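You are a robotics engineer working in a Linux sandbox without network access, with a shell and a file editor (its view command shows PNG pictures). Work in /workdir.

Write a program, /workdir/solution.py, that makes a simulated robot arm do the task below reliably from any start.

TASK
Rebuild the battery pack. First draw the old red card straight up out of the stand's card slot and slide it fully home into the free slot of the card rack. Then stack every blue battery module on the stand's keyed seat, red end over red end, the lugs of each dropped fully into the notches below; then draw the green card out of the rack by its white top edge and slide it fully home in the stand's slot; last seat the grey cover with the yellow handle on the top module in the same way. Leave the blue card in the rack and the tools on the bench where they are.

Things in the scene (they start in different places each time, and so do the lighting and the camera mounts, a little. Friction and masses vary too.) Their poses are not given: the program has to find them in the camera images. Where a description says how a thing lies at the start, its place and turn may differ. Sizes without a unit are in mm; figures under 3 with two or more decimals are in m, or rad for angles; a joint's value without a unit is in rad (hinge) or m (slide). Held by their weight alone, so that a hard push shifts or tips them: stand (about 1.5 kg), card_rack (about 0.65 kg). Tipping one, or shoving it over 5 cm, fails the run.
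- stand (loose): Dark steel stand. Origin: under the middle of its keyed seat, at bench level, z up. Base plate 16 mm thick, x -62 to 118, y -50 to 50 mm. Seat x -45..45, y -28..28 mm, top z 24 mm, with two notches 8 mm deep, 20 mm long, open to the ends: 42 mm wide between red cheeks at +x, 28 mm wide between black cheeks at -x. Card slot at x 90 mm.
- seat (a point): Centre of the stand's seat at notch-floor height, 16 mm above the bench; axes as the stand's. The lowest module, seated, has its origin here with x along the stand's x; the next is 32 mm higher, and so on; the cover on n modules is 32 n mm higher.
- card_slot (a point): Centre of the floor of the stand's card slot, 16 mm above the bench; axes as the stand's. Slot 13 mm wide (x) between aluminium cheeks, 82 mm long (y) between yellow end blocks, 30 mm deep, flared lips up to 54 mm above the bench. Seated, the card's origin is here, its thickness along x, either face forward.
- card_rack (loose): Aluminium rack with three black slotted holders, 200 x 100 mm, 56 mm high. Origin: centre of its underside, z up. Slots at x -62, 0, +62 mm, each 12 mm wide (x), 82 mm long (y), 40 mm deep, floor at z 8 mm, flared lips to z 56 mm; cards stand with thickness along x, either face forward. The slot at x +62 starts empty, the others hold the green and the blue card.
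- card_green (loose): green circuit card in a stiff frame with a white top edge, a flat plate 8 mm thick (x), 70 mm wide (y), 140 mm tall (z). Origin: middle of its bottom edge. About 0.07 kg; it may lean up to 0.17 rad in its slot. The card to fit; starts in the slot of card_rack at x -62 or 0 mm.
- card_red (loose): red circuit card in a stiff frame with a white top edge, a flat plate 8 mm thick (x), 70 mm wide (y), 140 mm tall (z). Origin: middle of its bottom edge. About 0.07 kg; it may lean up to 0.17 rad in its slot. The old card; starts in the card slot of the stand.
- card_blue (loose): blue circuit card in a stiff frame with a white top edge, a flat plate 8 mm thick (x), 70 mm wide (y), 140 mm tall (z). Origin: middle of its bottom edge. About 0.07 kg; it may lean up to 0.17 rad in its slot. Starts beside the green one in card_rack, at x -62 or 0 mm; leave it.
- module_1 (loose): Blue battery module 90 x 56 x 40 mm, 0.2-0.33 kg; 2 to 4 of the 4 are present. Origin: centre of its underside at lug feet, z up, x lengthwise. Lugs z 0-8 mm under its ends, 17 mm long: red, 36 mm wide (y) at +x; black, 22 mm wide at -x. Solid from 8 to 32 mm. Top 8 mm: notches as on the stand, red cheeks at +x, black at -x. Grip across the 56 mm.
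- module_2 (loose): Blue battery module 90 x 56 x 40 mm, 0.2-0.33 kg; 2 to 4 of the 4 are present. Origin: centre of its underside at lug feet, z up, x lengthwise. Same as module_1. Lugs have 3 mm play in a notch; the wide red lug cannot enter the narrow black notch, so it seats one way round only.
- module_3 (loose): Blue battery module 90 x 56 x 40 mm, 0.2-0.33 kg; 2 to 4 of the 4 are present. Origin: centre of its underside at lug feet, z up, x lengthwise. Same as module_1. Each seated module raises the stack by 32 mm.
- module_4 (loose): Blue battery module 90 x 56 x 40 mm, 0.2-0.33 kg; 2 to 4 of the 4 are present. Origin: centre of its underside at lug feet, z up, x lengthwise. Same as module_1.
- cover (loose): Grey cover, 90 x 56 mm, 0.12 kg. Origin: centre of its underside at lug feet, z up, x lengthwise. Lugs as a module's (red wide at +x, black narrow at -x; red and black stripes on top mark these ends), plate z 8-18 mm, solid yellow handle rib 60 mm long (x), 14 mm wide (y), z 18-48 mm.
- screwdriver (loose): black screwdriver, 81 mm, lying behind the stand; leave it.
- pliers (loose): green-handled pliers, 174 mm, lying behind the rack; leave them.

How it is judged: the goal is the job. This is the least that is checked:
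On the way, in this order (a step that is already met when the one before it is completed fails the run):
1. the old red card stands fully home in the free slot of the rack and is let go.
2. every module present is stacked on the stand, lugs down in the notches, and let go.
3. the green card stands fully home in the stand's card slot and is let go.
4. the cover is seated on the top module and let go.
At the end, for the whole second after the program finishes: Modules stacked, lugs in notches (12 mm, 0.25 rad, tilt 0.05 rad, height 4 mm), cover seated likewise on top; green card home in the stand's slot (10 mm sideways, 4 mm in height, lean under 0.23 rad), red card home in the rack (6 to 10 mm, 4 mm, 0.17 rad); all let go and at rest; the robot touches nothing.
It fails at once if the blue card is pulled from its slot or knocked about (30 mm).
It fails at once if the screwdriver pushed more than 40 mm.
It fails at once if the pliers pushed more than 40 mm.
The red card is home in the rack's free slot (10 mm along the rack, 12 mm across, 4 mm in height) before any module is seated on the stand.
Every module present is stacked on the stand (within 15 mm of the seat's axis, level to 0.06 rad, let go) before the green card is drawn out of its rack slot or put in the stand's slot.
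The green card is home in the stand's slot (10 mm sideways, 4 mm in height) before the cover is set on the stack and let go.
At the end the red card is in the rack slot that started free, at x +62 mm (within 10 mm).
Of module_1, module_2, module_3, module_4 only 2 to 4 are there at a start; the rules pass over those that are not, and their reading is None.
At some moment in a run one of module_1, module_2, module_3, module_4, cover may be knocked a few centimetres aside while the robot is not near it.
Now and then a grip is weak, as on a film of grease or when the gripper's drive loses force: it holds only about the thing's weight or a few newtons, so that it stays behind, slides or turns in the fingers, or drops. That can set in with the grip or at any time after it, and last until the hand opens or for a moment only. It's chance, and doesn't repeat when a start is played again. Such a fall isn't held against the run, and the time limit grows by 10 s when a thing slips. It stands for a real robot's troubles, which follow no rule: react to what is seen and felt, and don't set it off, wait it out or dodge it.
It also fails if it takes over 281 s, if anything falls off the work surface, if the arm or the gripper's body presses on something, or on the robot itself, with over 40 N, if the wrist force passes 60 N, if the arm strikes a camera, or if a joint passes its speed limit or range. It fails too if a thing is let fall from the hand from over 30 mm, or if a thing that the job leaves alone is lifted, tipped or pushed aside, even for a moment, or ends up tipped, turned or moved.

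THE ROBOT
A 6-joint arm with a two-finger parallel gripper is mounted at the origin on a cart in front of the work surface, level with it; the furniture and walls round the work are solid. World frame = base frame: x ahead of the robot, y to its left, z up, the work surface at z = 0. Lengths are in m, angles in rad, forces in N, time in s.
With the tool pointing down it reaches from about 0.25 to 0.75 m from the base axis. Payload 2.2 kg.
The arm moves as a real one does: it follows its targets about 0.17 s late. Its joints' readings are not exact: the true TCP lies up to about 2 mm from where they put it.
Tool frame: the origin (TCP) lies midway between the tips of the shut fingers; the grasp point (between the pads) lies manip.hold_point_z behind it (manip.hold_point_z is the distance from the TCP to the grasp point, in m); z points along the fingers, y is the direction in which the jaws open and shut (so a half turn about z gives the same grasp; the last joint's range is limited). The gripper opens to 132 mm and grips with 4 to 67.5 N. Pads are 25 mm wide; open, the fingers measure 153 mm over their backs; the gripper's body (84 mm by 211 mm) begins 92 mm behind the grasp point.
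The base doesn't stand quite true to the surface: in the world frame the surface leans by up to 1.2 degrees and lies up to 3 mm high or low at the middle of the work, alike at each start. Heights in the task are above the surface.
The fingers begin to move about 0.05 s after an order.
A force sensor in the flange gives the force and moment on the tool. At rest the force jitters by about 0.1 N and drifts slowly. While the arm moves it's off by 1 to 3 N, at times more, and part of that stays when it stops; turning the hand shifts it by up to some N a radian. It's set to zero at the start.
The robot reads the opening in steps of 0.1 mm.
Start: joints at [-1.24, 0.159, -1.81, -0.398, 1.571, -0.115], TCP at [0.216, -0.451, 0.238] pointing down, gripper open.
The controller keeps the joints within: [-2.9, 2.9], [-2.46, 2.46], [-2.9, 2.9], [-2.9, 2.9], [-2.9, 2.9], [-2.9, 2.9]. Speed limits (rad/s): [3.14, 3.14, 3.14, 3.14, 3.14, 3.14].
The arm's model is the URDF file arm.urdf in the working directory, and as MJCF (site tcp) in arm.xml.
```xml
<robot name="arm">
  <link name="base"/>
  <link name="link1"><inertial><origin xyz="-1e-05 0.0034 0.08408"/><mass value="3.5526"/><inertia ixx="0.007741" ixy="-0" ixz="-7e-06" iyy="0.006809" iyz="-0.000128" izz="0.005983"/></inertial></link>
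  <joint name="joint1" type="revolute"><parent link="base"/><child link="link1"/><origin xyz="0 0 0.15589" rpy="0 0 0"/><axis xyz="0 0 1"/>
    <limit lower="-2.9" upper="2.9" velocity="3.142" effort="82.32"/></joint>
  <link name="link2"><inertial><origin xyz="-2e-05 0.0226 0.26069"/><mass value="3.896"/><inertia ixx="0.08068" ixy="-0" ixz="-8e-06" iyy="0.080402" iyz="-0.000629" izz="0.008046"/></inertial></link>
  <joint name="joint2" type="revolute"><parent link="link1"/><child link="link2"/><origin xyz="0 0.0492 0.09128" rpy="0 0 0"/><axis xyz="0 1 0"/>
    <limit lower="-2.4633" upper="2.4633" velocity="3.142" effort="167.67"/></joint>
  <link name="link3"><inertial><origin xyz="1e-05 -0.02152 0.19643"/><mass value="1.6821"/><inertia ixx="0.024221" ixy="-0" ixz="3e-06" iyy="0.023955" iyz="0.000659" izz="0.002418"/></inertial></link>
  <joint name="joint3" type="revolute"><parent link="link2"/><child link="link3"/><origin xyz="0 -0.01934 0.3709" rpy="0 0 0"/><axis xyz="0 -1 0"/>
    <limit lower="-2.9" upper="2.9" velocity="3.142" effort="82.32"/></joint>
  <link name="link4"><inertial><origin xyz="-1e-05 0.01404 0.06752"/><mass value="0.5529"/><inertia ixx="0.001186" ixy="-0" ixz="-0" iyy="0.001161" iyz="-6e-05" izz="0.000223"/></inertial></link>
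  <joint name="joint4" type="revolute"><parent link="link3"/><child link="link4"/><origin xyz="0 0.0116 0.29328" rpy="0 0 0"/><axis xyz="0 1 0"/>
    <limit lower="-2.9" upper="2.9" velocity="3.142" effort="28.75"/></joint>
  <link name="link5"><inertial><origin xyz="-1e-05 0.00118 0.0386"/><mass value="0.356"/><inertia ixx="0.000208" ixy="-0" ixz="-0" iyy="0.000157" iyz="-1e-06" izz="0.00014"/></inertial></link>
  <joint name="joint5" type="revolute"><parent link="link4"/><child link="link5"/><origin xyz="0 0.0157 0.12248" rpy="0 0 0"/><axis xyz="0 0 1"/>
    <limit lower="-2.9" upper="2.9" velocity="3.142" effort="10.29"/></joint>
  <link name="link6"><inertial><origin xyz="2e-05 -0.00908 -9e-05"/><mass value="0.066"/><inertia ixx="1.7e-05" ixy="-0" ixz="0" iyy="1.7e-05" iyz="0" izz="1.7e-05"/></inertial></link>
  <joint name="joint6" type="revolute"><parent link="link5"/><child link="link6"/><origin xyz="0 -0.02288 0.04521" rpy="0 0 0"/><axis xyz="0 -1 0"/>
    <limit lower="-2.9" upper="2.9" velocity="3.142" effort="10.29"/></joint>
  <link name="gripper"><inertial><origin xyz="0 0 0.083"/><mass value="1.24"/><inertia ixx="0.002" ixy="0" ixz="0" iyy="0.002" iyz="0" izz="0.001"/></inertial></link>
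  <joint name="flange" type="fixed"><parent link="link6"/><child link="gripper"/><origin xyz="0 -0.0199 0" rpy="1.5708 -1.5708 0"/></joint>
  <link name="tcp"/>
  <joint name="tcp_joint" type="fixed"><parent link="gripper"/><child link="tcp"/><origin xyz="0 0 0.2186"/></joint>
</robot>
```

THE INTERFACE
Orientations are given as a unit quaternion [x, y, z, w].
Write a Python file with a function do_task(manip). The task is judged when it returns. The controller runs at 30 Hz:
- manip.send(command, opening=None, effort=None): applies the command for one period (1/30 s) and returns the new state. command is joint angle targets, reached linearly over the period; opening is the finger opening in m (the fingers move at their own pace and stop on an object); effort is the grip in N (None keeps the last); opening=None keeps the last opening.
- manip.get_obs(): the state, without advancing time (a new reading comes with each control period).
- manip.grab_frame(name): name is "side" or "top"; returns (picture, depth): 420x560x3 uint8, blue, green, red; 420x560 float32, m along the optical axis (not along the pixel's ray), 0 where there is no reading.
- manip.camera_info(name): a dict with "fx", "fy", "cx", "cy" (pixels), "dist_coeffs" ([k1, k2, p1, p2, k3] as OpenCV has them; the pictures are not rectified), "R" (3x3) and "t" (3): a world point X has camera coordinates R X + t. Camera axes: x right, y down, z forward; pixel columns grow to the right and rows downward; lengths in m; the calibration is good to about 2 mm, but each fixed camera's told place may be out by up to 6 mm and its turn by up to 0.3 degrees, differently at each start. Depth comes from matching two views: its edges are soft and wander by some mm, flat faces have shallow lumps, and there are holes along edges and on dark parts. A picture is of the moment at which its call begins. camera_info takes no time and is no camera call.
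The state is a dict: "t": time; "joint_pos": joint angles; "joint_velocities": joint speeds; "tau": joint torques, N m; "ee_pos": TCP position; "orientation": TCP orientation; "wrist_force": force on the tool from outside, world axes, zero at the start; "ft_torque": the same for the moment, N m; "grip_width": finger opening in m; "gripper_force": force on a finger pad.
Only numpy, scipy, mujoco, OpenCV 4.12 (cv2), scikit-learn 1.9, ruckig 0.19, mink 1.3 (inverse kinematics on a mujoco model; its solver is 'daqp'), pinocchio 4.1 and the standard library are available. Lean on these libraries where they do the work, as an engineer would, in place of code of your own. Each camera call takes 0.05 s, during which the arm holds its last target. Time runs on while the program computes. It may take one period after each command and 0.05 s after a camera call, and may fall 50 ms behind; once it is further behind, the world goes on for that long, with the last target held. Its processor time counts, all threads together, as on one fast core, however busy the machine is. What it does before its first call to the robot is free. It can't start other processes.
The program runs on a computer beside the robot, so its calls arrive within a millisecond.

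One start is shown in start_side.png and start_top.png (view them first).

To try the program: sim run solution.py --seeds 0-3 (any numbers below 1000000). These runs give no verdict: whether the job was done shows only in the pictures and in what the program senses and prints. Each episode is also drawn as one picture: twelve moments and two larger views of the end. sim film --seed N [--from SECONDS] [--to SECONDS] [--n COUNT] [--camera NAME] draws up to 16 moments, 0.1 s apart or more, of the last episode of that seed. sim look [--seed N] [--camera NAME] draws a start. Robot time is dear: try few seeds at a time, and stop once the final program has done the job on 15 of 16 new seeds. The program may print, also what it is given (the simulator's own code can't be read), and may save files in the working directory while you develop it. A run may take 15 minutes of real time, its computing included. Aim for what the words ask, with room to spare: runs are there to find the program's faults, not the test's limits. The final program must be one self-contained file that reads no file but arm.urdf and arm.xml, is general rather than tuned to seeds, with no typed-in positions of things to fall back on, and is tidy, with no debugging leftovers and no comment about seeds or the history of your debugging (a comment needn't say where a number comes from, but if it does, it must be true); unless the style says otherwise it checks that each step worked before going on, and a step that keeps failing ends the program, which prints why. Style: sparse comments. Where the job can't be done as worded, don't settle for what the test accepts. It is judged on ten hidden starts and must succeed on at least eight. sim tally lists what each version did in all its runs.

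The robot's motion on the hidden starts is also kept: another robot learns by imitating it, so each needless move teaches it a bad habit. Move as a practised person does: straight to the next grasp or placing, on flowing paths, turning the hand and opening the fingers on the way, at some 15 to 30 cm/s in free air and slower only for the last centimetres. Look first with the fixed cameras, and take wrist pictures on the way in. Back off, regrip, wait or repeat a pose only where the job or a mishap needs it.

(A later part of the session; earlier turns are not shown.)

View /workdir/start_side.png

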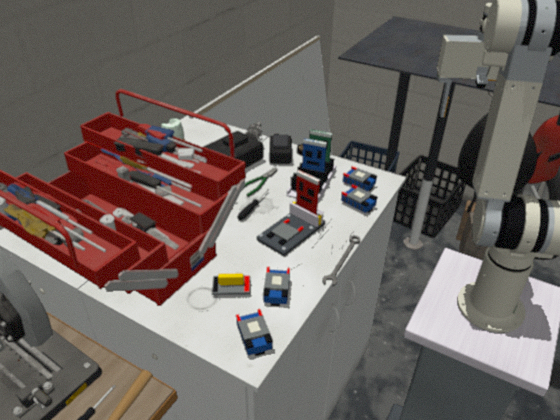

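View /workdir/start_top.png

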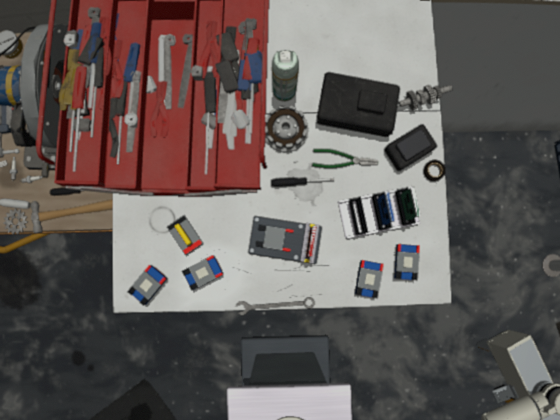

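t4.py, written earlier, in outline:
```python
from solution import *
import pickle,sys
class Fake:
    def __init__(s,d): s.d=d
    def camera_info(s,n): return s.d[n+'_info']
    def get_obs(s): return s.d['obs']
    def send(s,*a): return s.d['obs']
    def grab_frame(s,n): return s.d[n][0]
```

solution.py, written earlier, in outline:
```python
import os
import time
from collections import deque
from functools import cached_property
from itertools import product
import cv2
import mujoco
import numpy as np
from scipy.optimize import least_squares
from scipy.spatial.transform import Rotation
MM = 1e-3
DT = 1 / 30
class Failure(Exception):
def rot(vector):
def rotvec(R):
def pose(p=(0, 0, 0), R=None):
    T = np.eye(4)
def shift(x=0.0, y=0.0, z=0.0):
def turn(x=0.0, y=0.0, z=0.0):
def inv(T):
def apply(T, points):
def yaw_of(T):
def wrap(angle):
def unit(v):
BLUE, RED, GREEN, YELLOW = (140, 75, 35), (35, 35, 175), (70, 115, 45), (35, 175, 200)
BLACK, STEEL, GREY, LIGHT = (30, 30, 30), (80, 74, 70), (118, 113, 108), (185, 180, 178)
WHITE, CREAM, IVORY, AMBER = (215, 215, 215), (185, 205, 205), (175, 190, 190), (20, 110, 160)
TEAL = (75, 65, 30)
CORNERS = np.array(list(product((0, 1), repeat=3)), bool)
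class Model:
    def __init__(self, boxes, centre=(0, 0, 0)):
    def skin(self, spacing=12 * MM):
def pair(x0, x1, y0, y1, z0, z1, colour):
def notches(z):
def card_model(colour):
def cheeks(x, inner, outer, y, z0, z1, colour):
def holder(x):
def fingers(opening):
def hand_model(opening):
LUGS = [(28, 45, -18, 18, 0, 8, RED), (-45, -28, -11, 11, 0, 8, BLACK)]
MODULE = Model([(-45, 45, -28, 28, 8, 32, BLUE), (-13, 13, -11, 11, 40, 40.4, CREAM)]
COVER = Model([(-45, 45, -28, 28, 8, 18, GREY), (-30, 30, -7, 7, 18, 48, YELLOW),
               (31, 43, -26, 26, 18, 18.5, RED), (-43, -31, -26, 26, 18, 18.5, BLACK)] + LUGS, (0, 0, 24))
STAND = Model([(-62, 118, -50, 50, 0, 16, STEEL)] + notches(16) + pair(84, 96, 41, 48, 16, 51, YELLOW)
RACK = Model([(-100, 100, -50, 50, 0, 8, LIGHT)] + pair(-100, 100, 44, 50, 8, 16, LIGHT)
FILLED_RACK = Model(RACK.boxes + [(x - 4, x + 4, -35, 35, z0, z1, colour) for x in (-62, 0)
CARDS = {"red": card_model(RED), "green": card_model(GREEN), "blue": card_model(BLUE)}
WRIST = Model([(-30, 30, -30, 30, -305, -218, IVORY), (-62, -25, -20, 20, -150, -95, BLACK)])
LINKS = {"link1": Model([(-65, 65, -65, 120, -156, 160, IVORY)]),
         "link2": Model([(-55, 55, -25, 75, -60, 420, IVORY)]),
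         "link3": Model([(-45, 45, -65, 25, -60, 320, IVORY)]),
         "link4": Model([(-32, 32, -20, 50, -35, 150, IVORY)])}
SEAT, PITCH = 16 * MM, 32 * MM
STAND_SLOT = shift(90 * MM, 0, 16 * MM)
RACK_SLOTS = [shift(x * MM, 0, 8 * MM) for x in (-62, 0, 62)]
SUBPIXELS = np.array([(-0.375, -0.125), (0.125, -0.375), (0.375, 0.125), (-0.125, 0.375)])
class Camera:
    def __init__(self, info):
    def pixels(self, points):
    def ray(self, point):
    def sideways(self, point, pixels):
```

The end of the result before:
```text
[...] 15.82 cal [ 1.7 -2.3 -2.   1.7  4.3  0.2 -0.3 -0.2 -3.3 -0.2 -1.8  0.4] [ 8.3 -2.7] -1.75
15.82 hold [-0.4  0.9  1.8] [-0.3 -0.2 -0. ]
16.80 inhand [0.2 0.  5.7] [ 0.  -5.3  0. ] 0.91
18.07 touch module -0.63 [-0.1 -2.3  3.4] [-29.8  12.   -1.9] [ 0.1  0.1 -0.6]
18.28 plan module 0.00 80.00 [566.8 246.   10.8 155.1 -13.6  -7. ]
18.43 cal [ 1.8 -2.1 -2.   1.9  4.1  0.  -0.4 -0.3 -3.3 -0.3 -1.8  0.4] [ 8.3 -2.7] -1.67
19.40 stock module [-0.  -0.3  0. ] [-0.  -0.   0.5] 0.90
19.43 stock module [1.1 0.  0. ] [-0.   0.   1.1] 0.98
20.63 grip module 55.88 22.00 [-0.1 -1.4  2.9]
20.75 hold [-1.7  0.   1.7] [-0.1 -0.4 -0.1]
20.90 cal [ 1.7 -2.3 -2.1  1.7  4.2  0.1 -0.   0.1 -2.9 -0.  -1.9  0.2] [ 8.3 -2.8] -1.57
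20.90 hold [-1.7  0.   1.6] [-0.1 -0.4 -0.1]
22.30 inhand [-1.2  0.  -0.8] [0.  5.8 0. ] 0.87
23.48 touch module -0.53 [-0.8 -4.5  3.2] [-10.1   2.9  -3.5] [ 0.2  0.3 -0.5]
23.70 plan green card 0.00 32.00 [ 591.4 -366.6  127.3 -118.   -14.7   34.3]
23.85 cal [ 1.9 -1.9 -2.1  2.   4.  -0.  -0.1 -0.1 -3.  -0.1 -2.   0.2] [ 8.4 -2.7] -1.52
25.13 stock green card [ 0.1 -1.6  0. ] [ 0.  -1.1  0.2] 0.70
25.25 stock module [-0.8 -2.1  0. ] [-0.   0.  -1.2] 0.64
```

```bash
cd /workdir; cat > lg.py <<'E'
import pickle,sys,numpy as np
np.set_printoptions(precision=1,suppress=True,linewidth=170)
d=pickle.load(open(f'data/r{sys.argv[1]}.pkl','rb'));k=int(sys.argv[4]) if len(sys.argv)>4 else 1
for q,op,ef,o in d['log'][::k]:
    if float(sys.argv[2])<=o['t']<=float(sys.argv[3]): print('%.2f'%o['t'],o['ee_pos']*1e3,o['wrist_force'],o['ft_torque']*100,'%.1f %.1f'%(o['grip_width']*1e3,o['gripper_force']))
E
python lg.py 0 8.3 11; sim film --seed 0 --from 9 --to 10.5 --n 8; python - <<'E'
import pickle,cv2,numpy as np
d=pickle.load(open('data/r1.pkl','rb'))
F=[f for f in d['frames'] if any(abs(f[1]['t']-t)<.19 for t in (11.45,16.7,22.2))]+d['frames'][-2:]
ims=[cv2.resize(f[2][0][100:300,200:400],None,fx=3,fy=3,interpolation=cv2.INTER_CUBIC) for f in F];ims+=[ims[0]*0]*3
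cv2.imwrite('a.png',np.vstack([np.hstack(ims[:3]),np.hstack(ims[3:6])]))
E
```

View /workdir/a.png

View /workdir/pics/film_24_0.png

```text
8.30 [ 439.2 -216.8   17.9] [-4.1 -0.2 -0.3] [ 1.  15.7  2.7] 80.0 0.0
8.33 [ 439.  -216.7   16.2] [-4.3 -1.1  0.3] [ 0.1 17.1  2.1] 80.0 0.0
8.37 [ 438.8 -216.5   14.8] [-4.5 -0.8 -0.5] [-0.6 15.2  2.7] 78.9 0.0
8.40 [ 438.6 -216.4   13.9] [-4.6 -0.1 -0.1] [ 4.1 16.3  2. ] 73.9 0.0
8.43 [ 438.4 -216.5   13.2] [-4.9 -0.5  0. ] [-0.2 17.7  3.1] 66.6 0.0
8.47 [ 438.1 -216.7   12.7] [-8.7 -4.6  1. ] [-79.1  91.2   3.5] 58.2 1.1
8.50 [ 438.2 -216.7   12.6] [-8.1  3.1  9. ] [ 56.2 111.7   3.2] 56.2 21.8
8.53 [ 438.3 -216.8   12.7] [-7.6  2.2  7.6] [41.5 96.1  2.4] 56.2 21.8
8.57 [ 438.3 -216.9   12.7] [-7.7  2.3  8.5] [ 47.7 101.6   2.9] 56.2 21.8
8.60 [ 438.3 -216.9   12.6] [-8.3  2.5  9.2] [ 56.1 112.2   2. ] 56.2 21.8
8.68 [ 438.3 -216.8   12.5] [-4.5 -0.   1.1] [ 2.6 12.7  6.1] 56.0 12.1
8.77 [ 438.1 -216.7   12. ] [-3.4  0.1  0.6] [3.1 4.7 5.1] 56.0 9.0
8.80 [ 438.  -216.6   11.8] [-3.4  0.2  0.9] [7.1 2.5 5.6] 56.0 9.0
8.83 [ 438.  -216.6   11.7] [-3.7  0.3  0.8] [11.1  3.1  5.7] 56.0 9.0
8.87 [ 437.9 -216.6   11.6] [-3.6  0.5  0.6] [11.   0.6  4.8] 56.0 9.0
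8.90 [ 437.9 -216.6   11.6] [-3.7  0.4  0.3] [8.  0.1 5.1] 56.0 9.0
8.93 [ 437.9 -216.6   11.6] [-3.9  0.4  0.3] [9.2 1.6 6. ] 56.0 9.0
8.97 [ 437.9 -216.6   11.6] [-3.2 -0.6 -0.4] [-5.7 -5.7  4.5] 56.0 9.0
9.00 [ 437.3 -216.2   11.8] [-3.7 -1.  -1.4] [-10.4   3.7   3.1] 56.0 9.0
9.03 [ 436.3 -215.6   12.8] [-3.8 -0.9 -2. ] [-2.1  4.6  4.1] 56.0 9.0
9.07 [ 435.3 -214.9   15. ] [-4.4 -0.8 -2.6] [-1.2  8.   4. ] 56.0 9.0
9.10 [ 434.3 -214.3   18.4] [-4.2 -0.1 -2.9] [0.9 7.3 3.6] 56.0 9.0
9.13 [ 433.3 -213.6   22.7] [-4.5 -0.2 -2.3] [ 0.3 14.4  5. ] 56.0 9.0
9.17 [ 432.9 -212.7   27.9] [-5.1 -1.2 -2.7] [-15.7  27.7   3.8] 56.0 9.0
9.20 [ 433.4 -211.4   34. ] [-5.2 -2.  -2.6] [-18.8  31.1   4.6] 55.9 9.0
9.23 [ 434.9 -209.5   40.6] [-4.2  0.4 -1.6] [ 5.2 10.5  2.9] 49.4 0.0
picture: /workdir/pics/part_1_0.png
```

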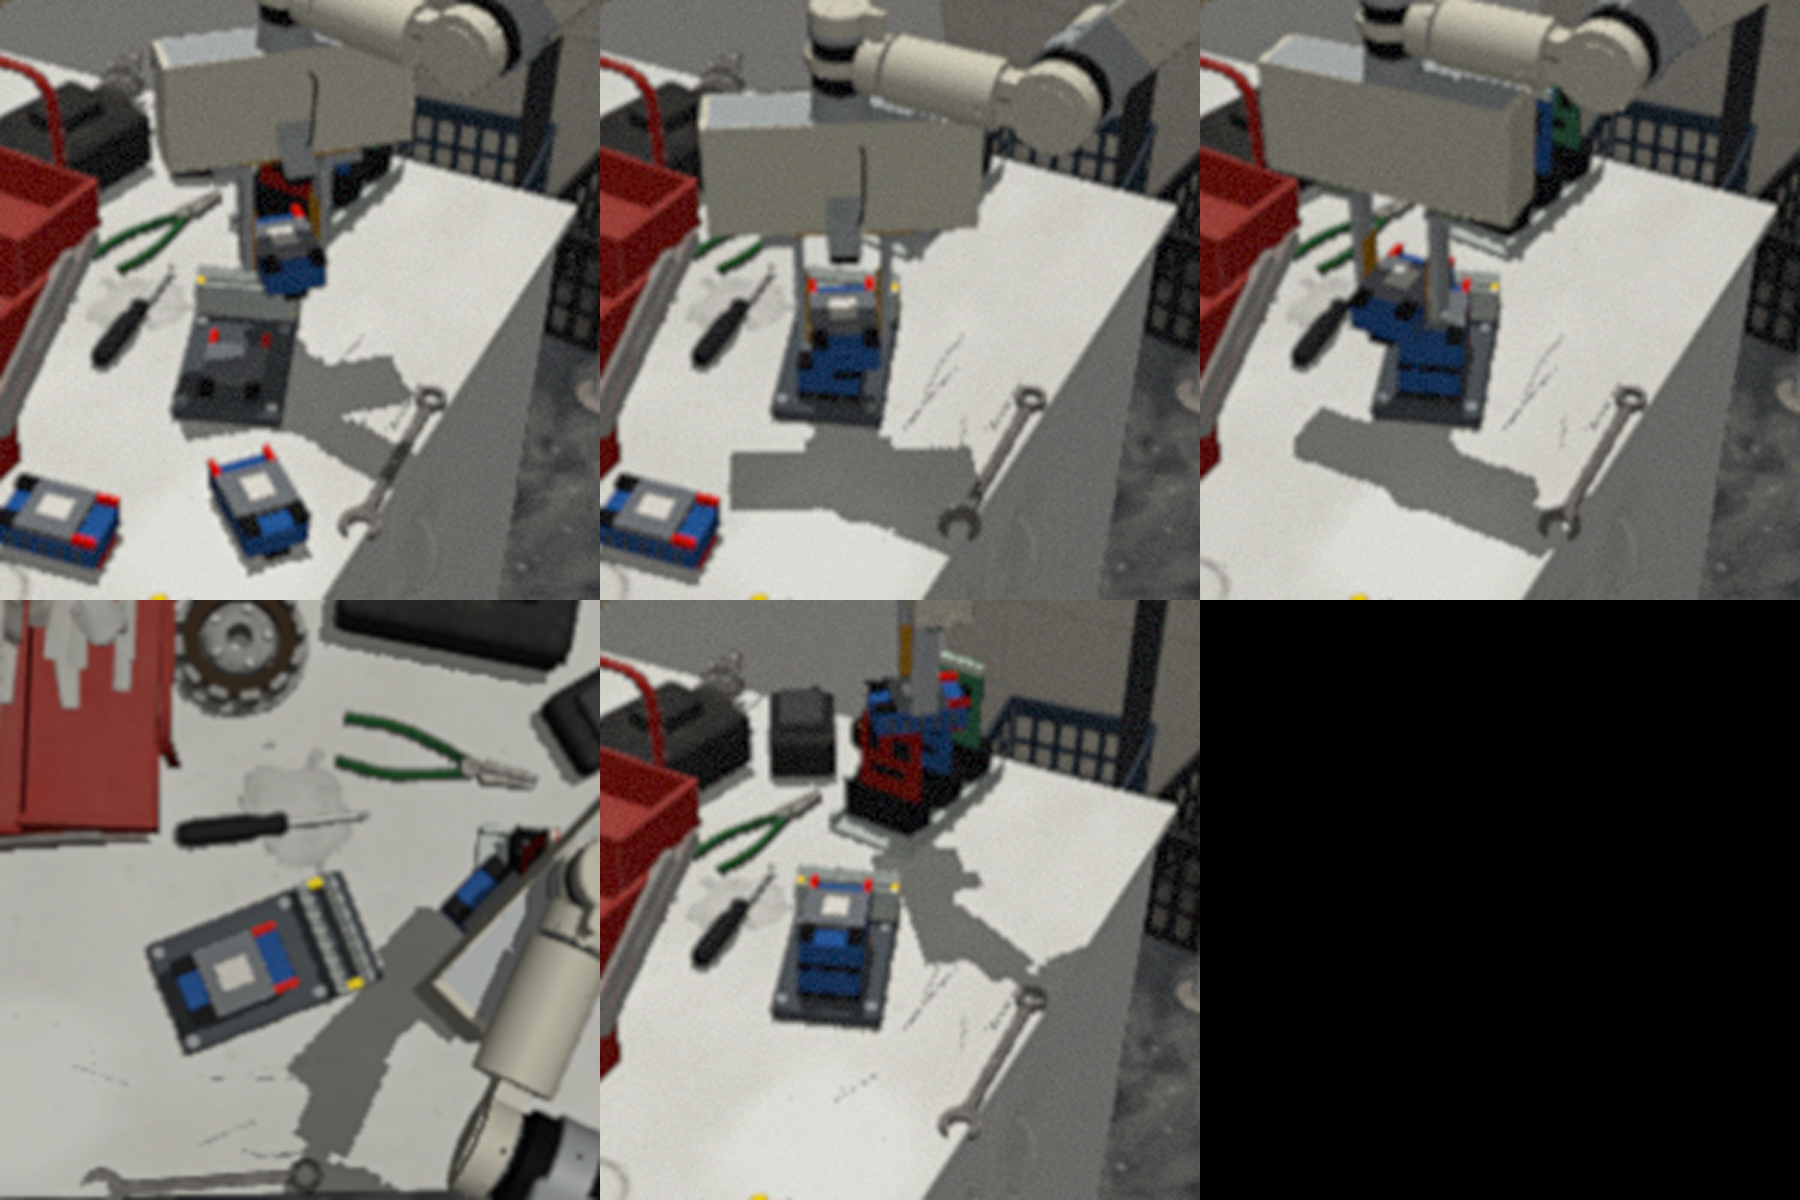

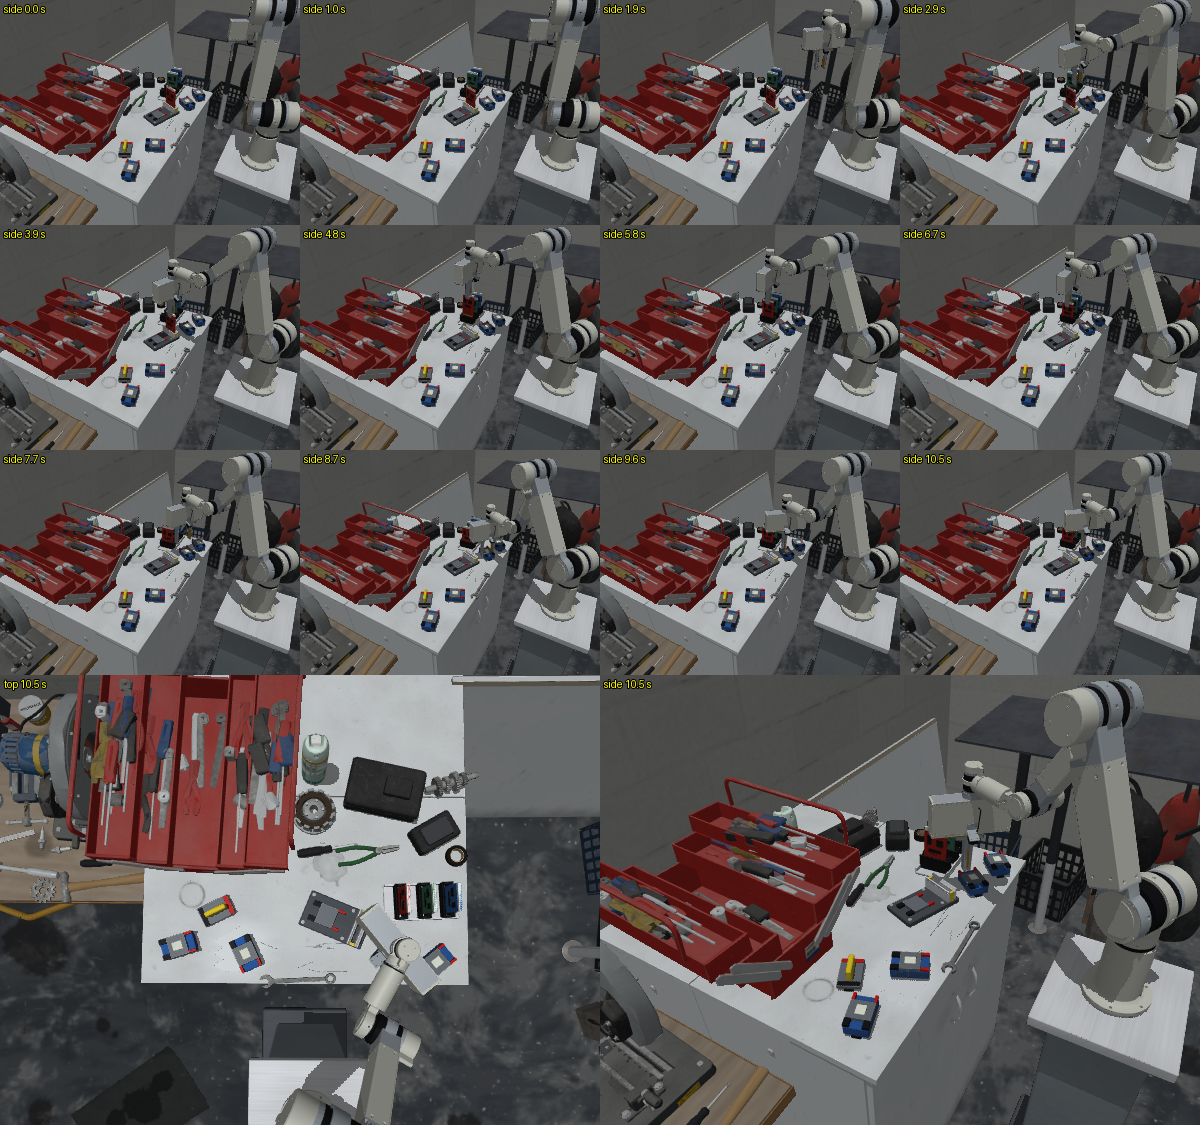

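```bash
cd /workdir; cat > rp.py <<'E'
from solution import *
import pickle
from t4 import Fake
np.set_printoptions(precision=1,suppress=True,linewidth=170)
def load(s):
    d=pickle.load(open(f'data/r{s}.pkl','rb'));arm=Arm(Fake({**d,'obs':d['frames'][0][1]}));V=[]
    for n,o,f in d['frames']:
        arm.manip.d={'obs':o,n:[f]};arm.obs=o;arm.halt();arm.guarded=False;v,=arm.look(n);v.t=o['t'];v.name=n;v.obs=o
        v.vel=(arm.forward(o['joint_pos']+o['joint_velocities']*.01)-arm.forward(o['joint_pos']))/.01;V.append(v)
    return d,arm,V
E
cat > t8.py <<'E'
from rp import *
d,arm,V=load(1);sc=Scene(V[:2],lambda:0);sc.things=[sc.stand,sc.rack,sc.blue]
for v in V[2:]:
    if np.abs(v.vel[:3,3]).max()<.02: sc.calibrate([v])
for v in V:
    r=sc.sight(v,v.hand_model,v.hand,v.links+sc.bodies(),3)
    if r:
        A=v.camera.T[:3,:2];c=v.hand_model.centre
        print(v.name,round(v.t,2),(r[0]-apply(v.hand,c))@A*1e3,'sd',np.sqrt(np.diag(r[1]))*1e3,'vel',(v.vel[:3]@np.r_[c,1])@A*1e3,v.hand[:3,3]*1e3)
E
python t8.py
```

```text
top 0.03 [-0.5 -0.1] sd [0.2 0.2] vel [0.5 0.3] [ 215.4 -450.7  237.6]
side 0.12 [-1.2 -0.2] sd [0.3 0.2] vel [-0.8 -1.3] [ 215.4 -450.7  237.6]
top 2.68 [-0.3  0. ] sd [0.1 0.2] vel [-203.6 -183.4] [ 447.3 -207.   197.7]
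side 2.77 [-0.   0.1] sd [0.3 0.3] vel [-229.    74.2] [ 462.9 -190.7  195. ]
top 4.02 [0.4 0.4] sd [0.2 0.2] vel [-1.6 -1. ] [566.7 -86.  136.1]
side 4.1 [-0.2  0.1] sd [0.2 0.3] vel [-0.7  0.6] [566.8 -86.  136.1]
side 5.18 [0.1 0.2] sd [0.3 0.3] vel [  74.2 -171. ] [ 589.3 -176.6  198.7]
top 7.7 [-0.2  0.1] sd [0.2 0.1] vel [ 0.8 -0. ] [ 602.7 -245.   128.5]
side 7.78 [0.4 0.1] sd [0.4 0.3] vel [0.5 0.2] [ 602.7 -245.   128.5]
top 8.53 [-0.3  0.1] sd [0.1 0.2] vel [ 43.1 225.7] [ 555.8 -253.3  173. ]
side 8.62 [0.  0.1] sd [0.3 0.4] vel [182.4  80.8] [ 537.6 -256.3  170.4]
top 9.97 [0.  0.2] sd [0.2 0.3] vel [-0.1  0.5] [ 466.6 -267.5   13.8]
side 10.05 [ 0.3 -0.2] sd [0.3 0.3] vel [ 0.  -0.5] [ 466.6 -267.5   13.8]
side 11.57 [0.7 0.6] sd [0.2 0.2] vel [-160.2   68.3] [518.6 -56.5 108.3]
top 13.22 [-0.1 -0.7] sd [0.3 0.4] vel [0.3 3.6] [537.6   0.7  29.8]
side 13.3 [ 0.4 -0.2] sd [0.2 0.2] vel [-1.  -0.1] [537.6   0.7  29.8]
top 14.15 [ 0.1 -0.6] sd [0.3 0.3] vel [-182.7  140.7] [520.2  27.3 115.2]
side 14.23 [0.3 0.2] sd [0.2 0.2] vel [ 30.2 197. ] [507.6  43.4 109.6]
top 15.58 [-0.2  0.1] sd [0.2 0.2] vel [-0.2  1. ] [436.1 149.4  11.1]
side 15.67 [ 0.4 -0.1] sd [0.1 0.2] vel [0.8 1.7] [436.1 149.4  11.1]
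side 16.72 [0.1 0.1] sd [0.2 0.2] vel [ -26.7 -244.3] [500.1  53.2 105.1]
top 18.2 [-0.  -0.5] sd [0.3 0.4] vel [-0.3  1.5] [536.6   1.3  60.6]
side 18.28 [0.3 0.2] sd [0.2 0.2] vel [0.2 0.8] [536.6   1.3  60.6]
top 19.23 [-0.3 -0.5] sd [0.2 0.2] vel [-265.5  -25. ] [547.4  82.9 123.3]
side 19.32 [ 0.1 -0.1] sd [0.2 0.2] vel [-128.7  188.1] [548.6 104.3 116.6]
top 20.67 [0.1 0.3] sd [0.2 0.2] vel [-1.   3.9] [568.3 246.6  12.6]
side 20.75 [-0.6 -0.2] sd [0.2 0.2] vel [0.1 0.6] [568.3 246.6  12.6]
side 22.3 [0.4 0.1] sd [0.2 0.2] vel [ 132.7 -120.5] [537.7  54.6 125.9]
top 23.62 [-0.1 -0.7] sd [0.3 0.3] vel [-0.7  1.1] [535.9   2.4  92.6]
side 23.7 [0.4 0.4] sd [0.2 0.2] vel [-0. -0.] [535.8   2.4  92.6]
top 25.05 [0.1 0.2] sd [0.2 0.2] vel [283.3 -46.8] [ 566.2 -205.3  176.1]
side 25.13 [ 0.2 -0.3] sd [0.3 0.4] vel [  94.5 -156.4] [ 569.6 -228.   177.3]
```

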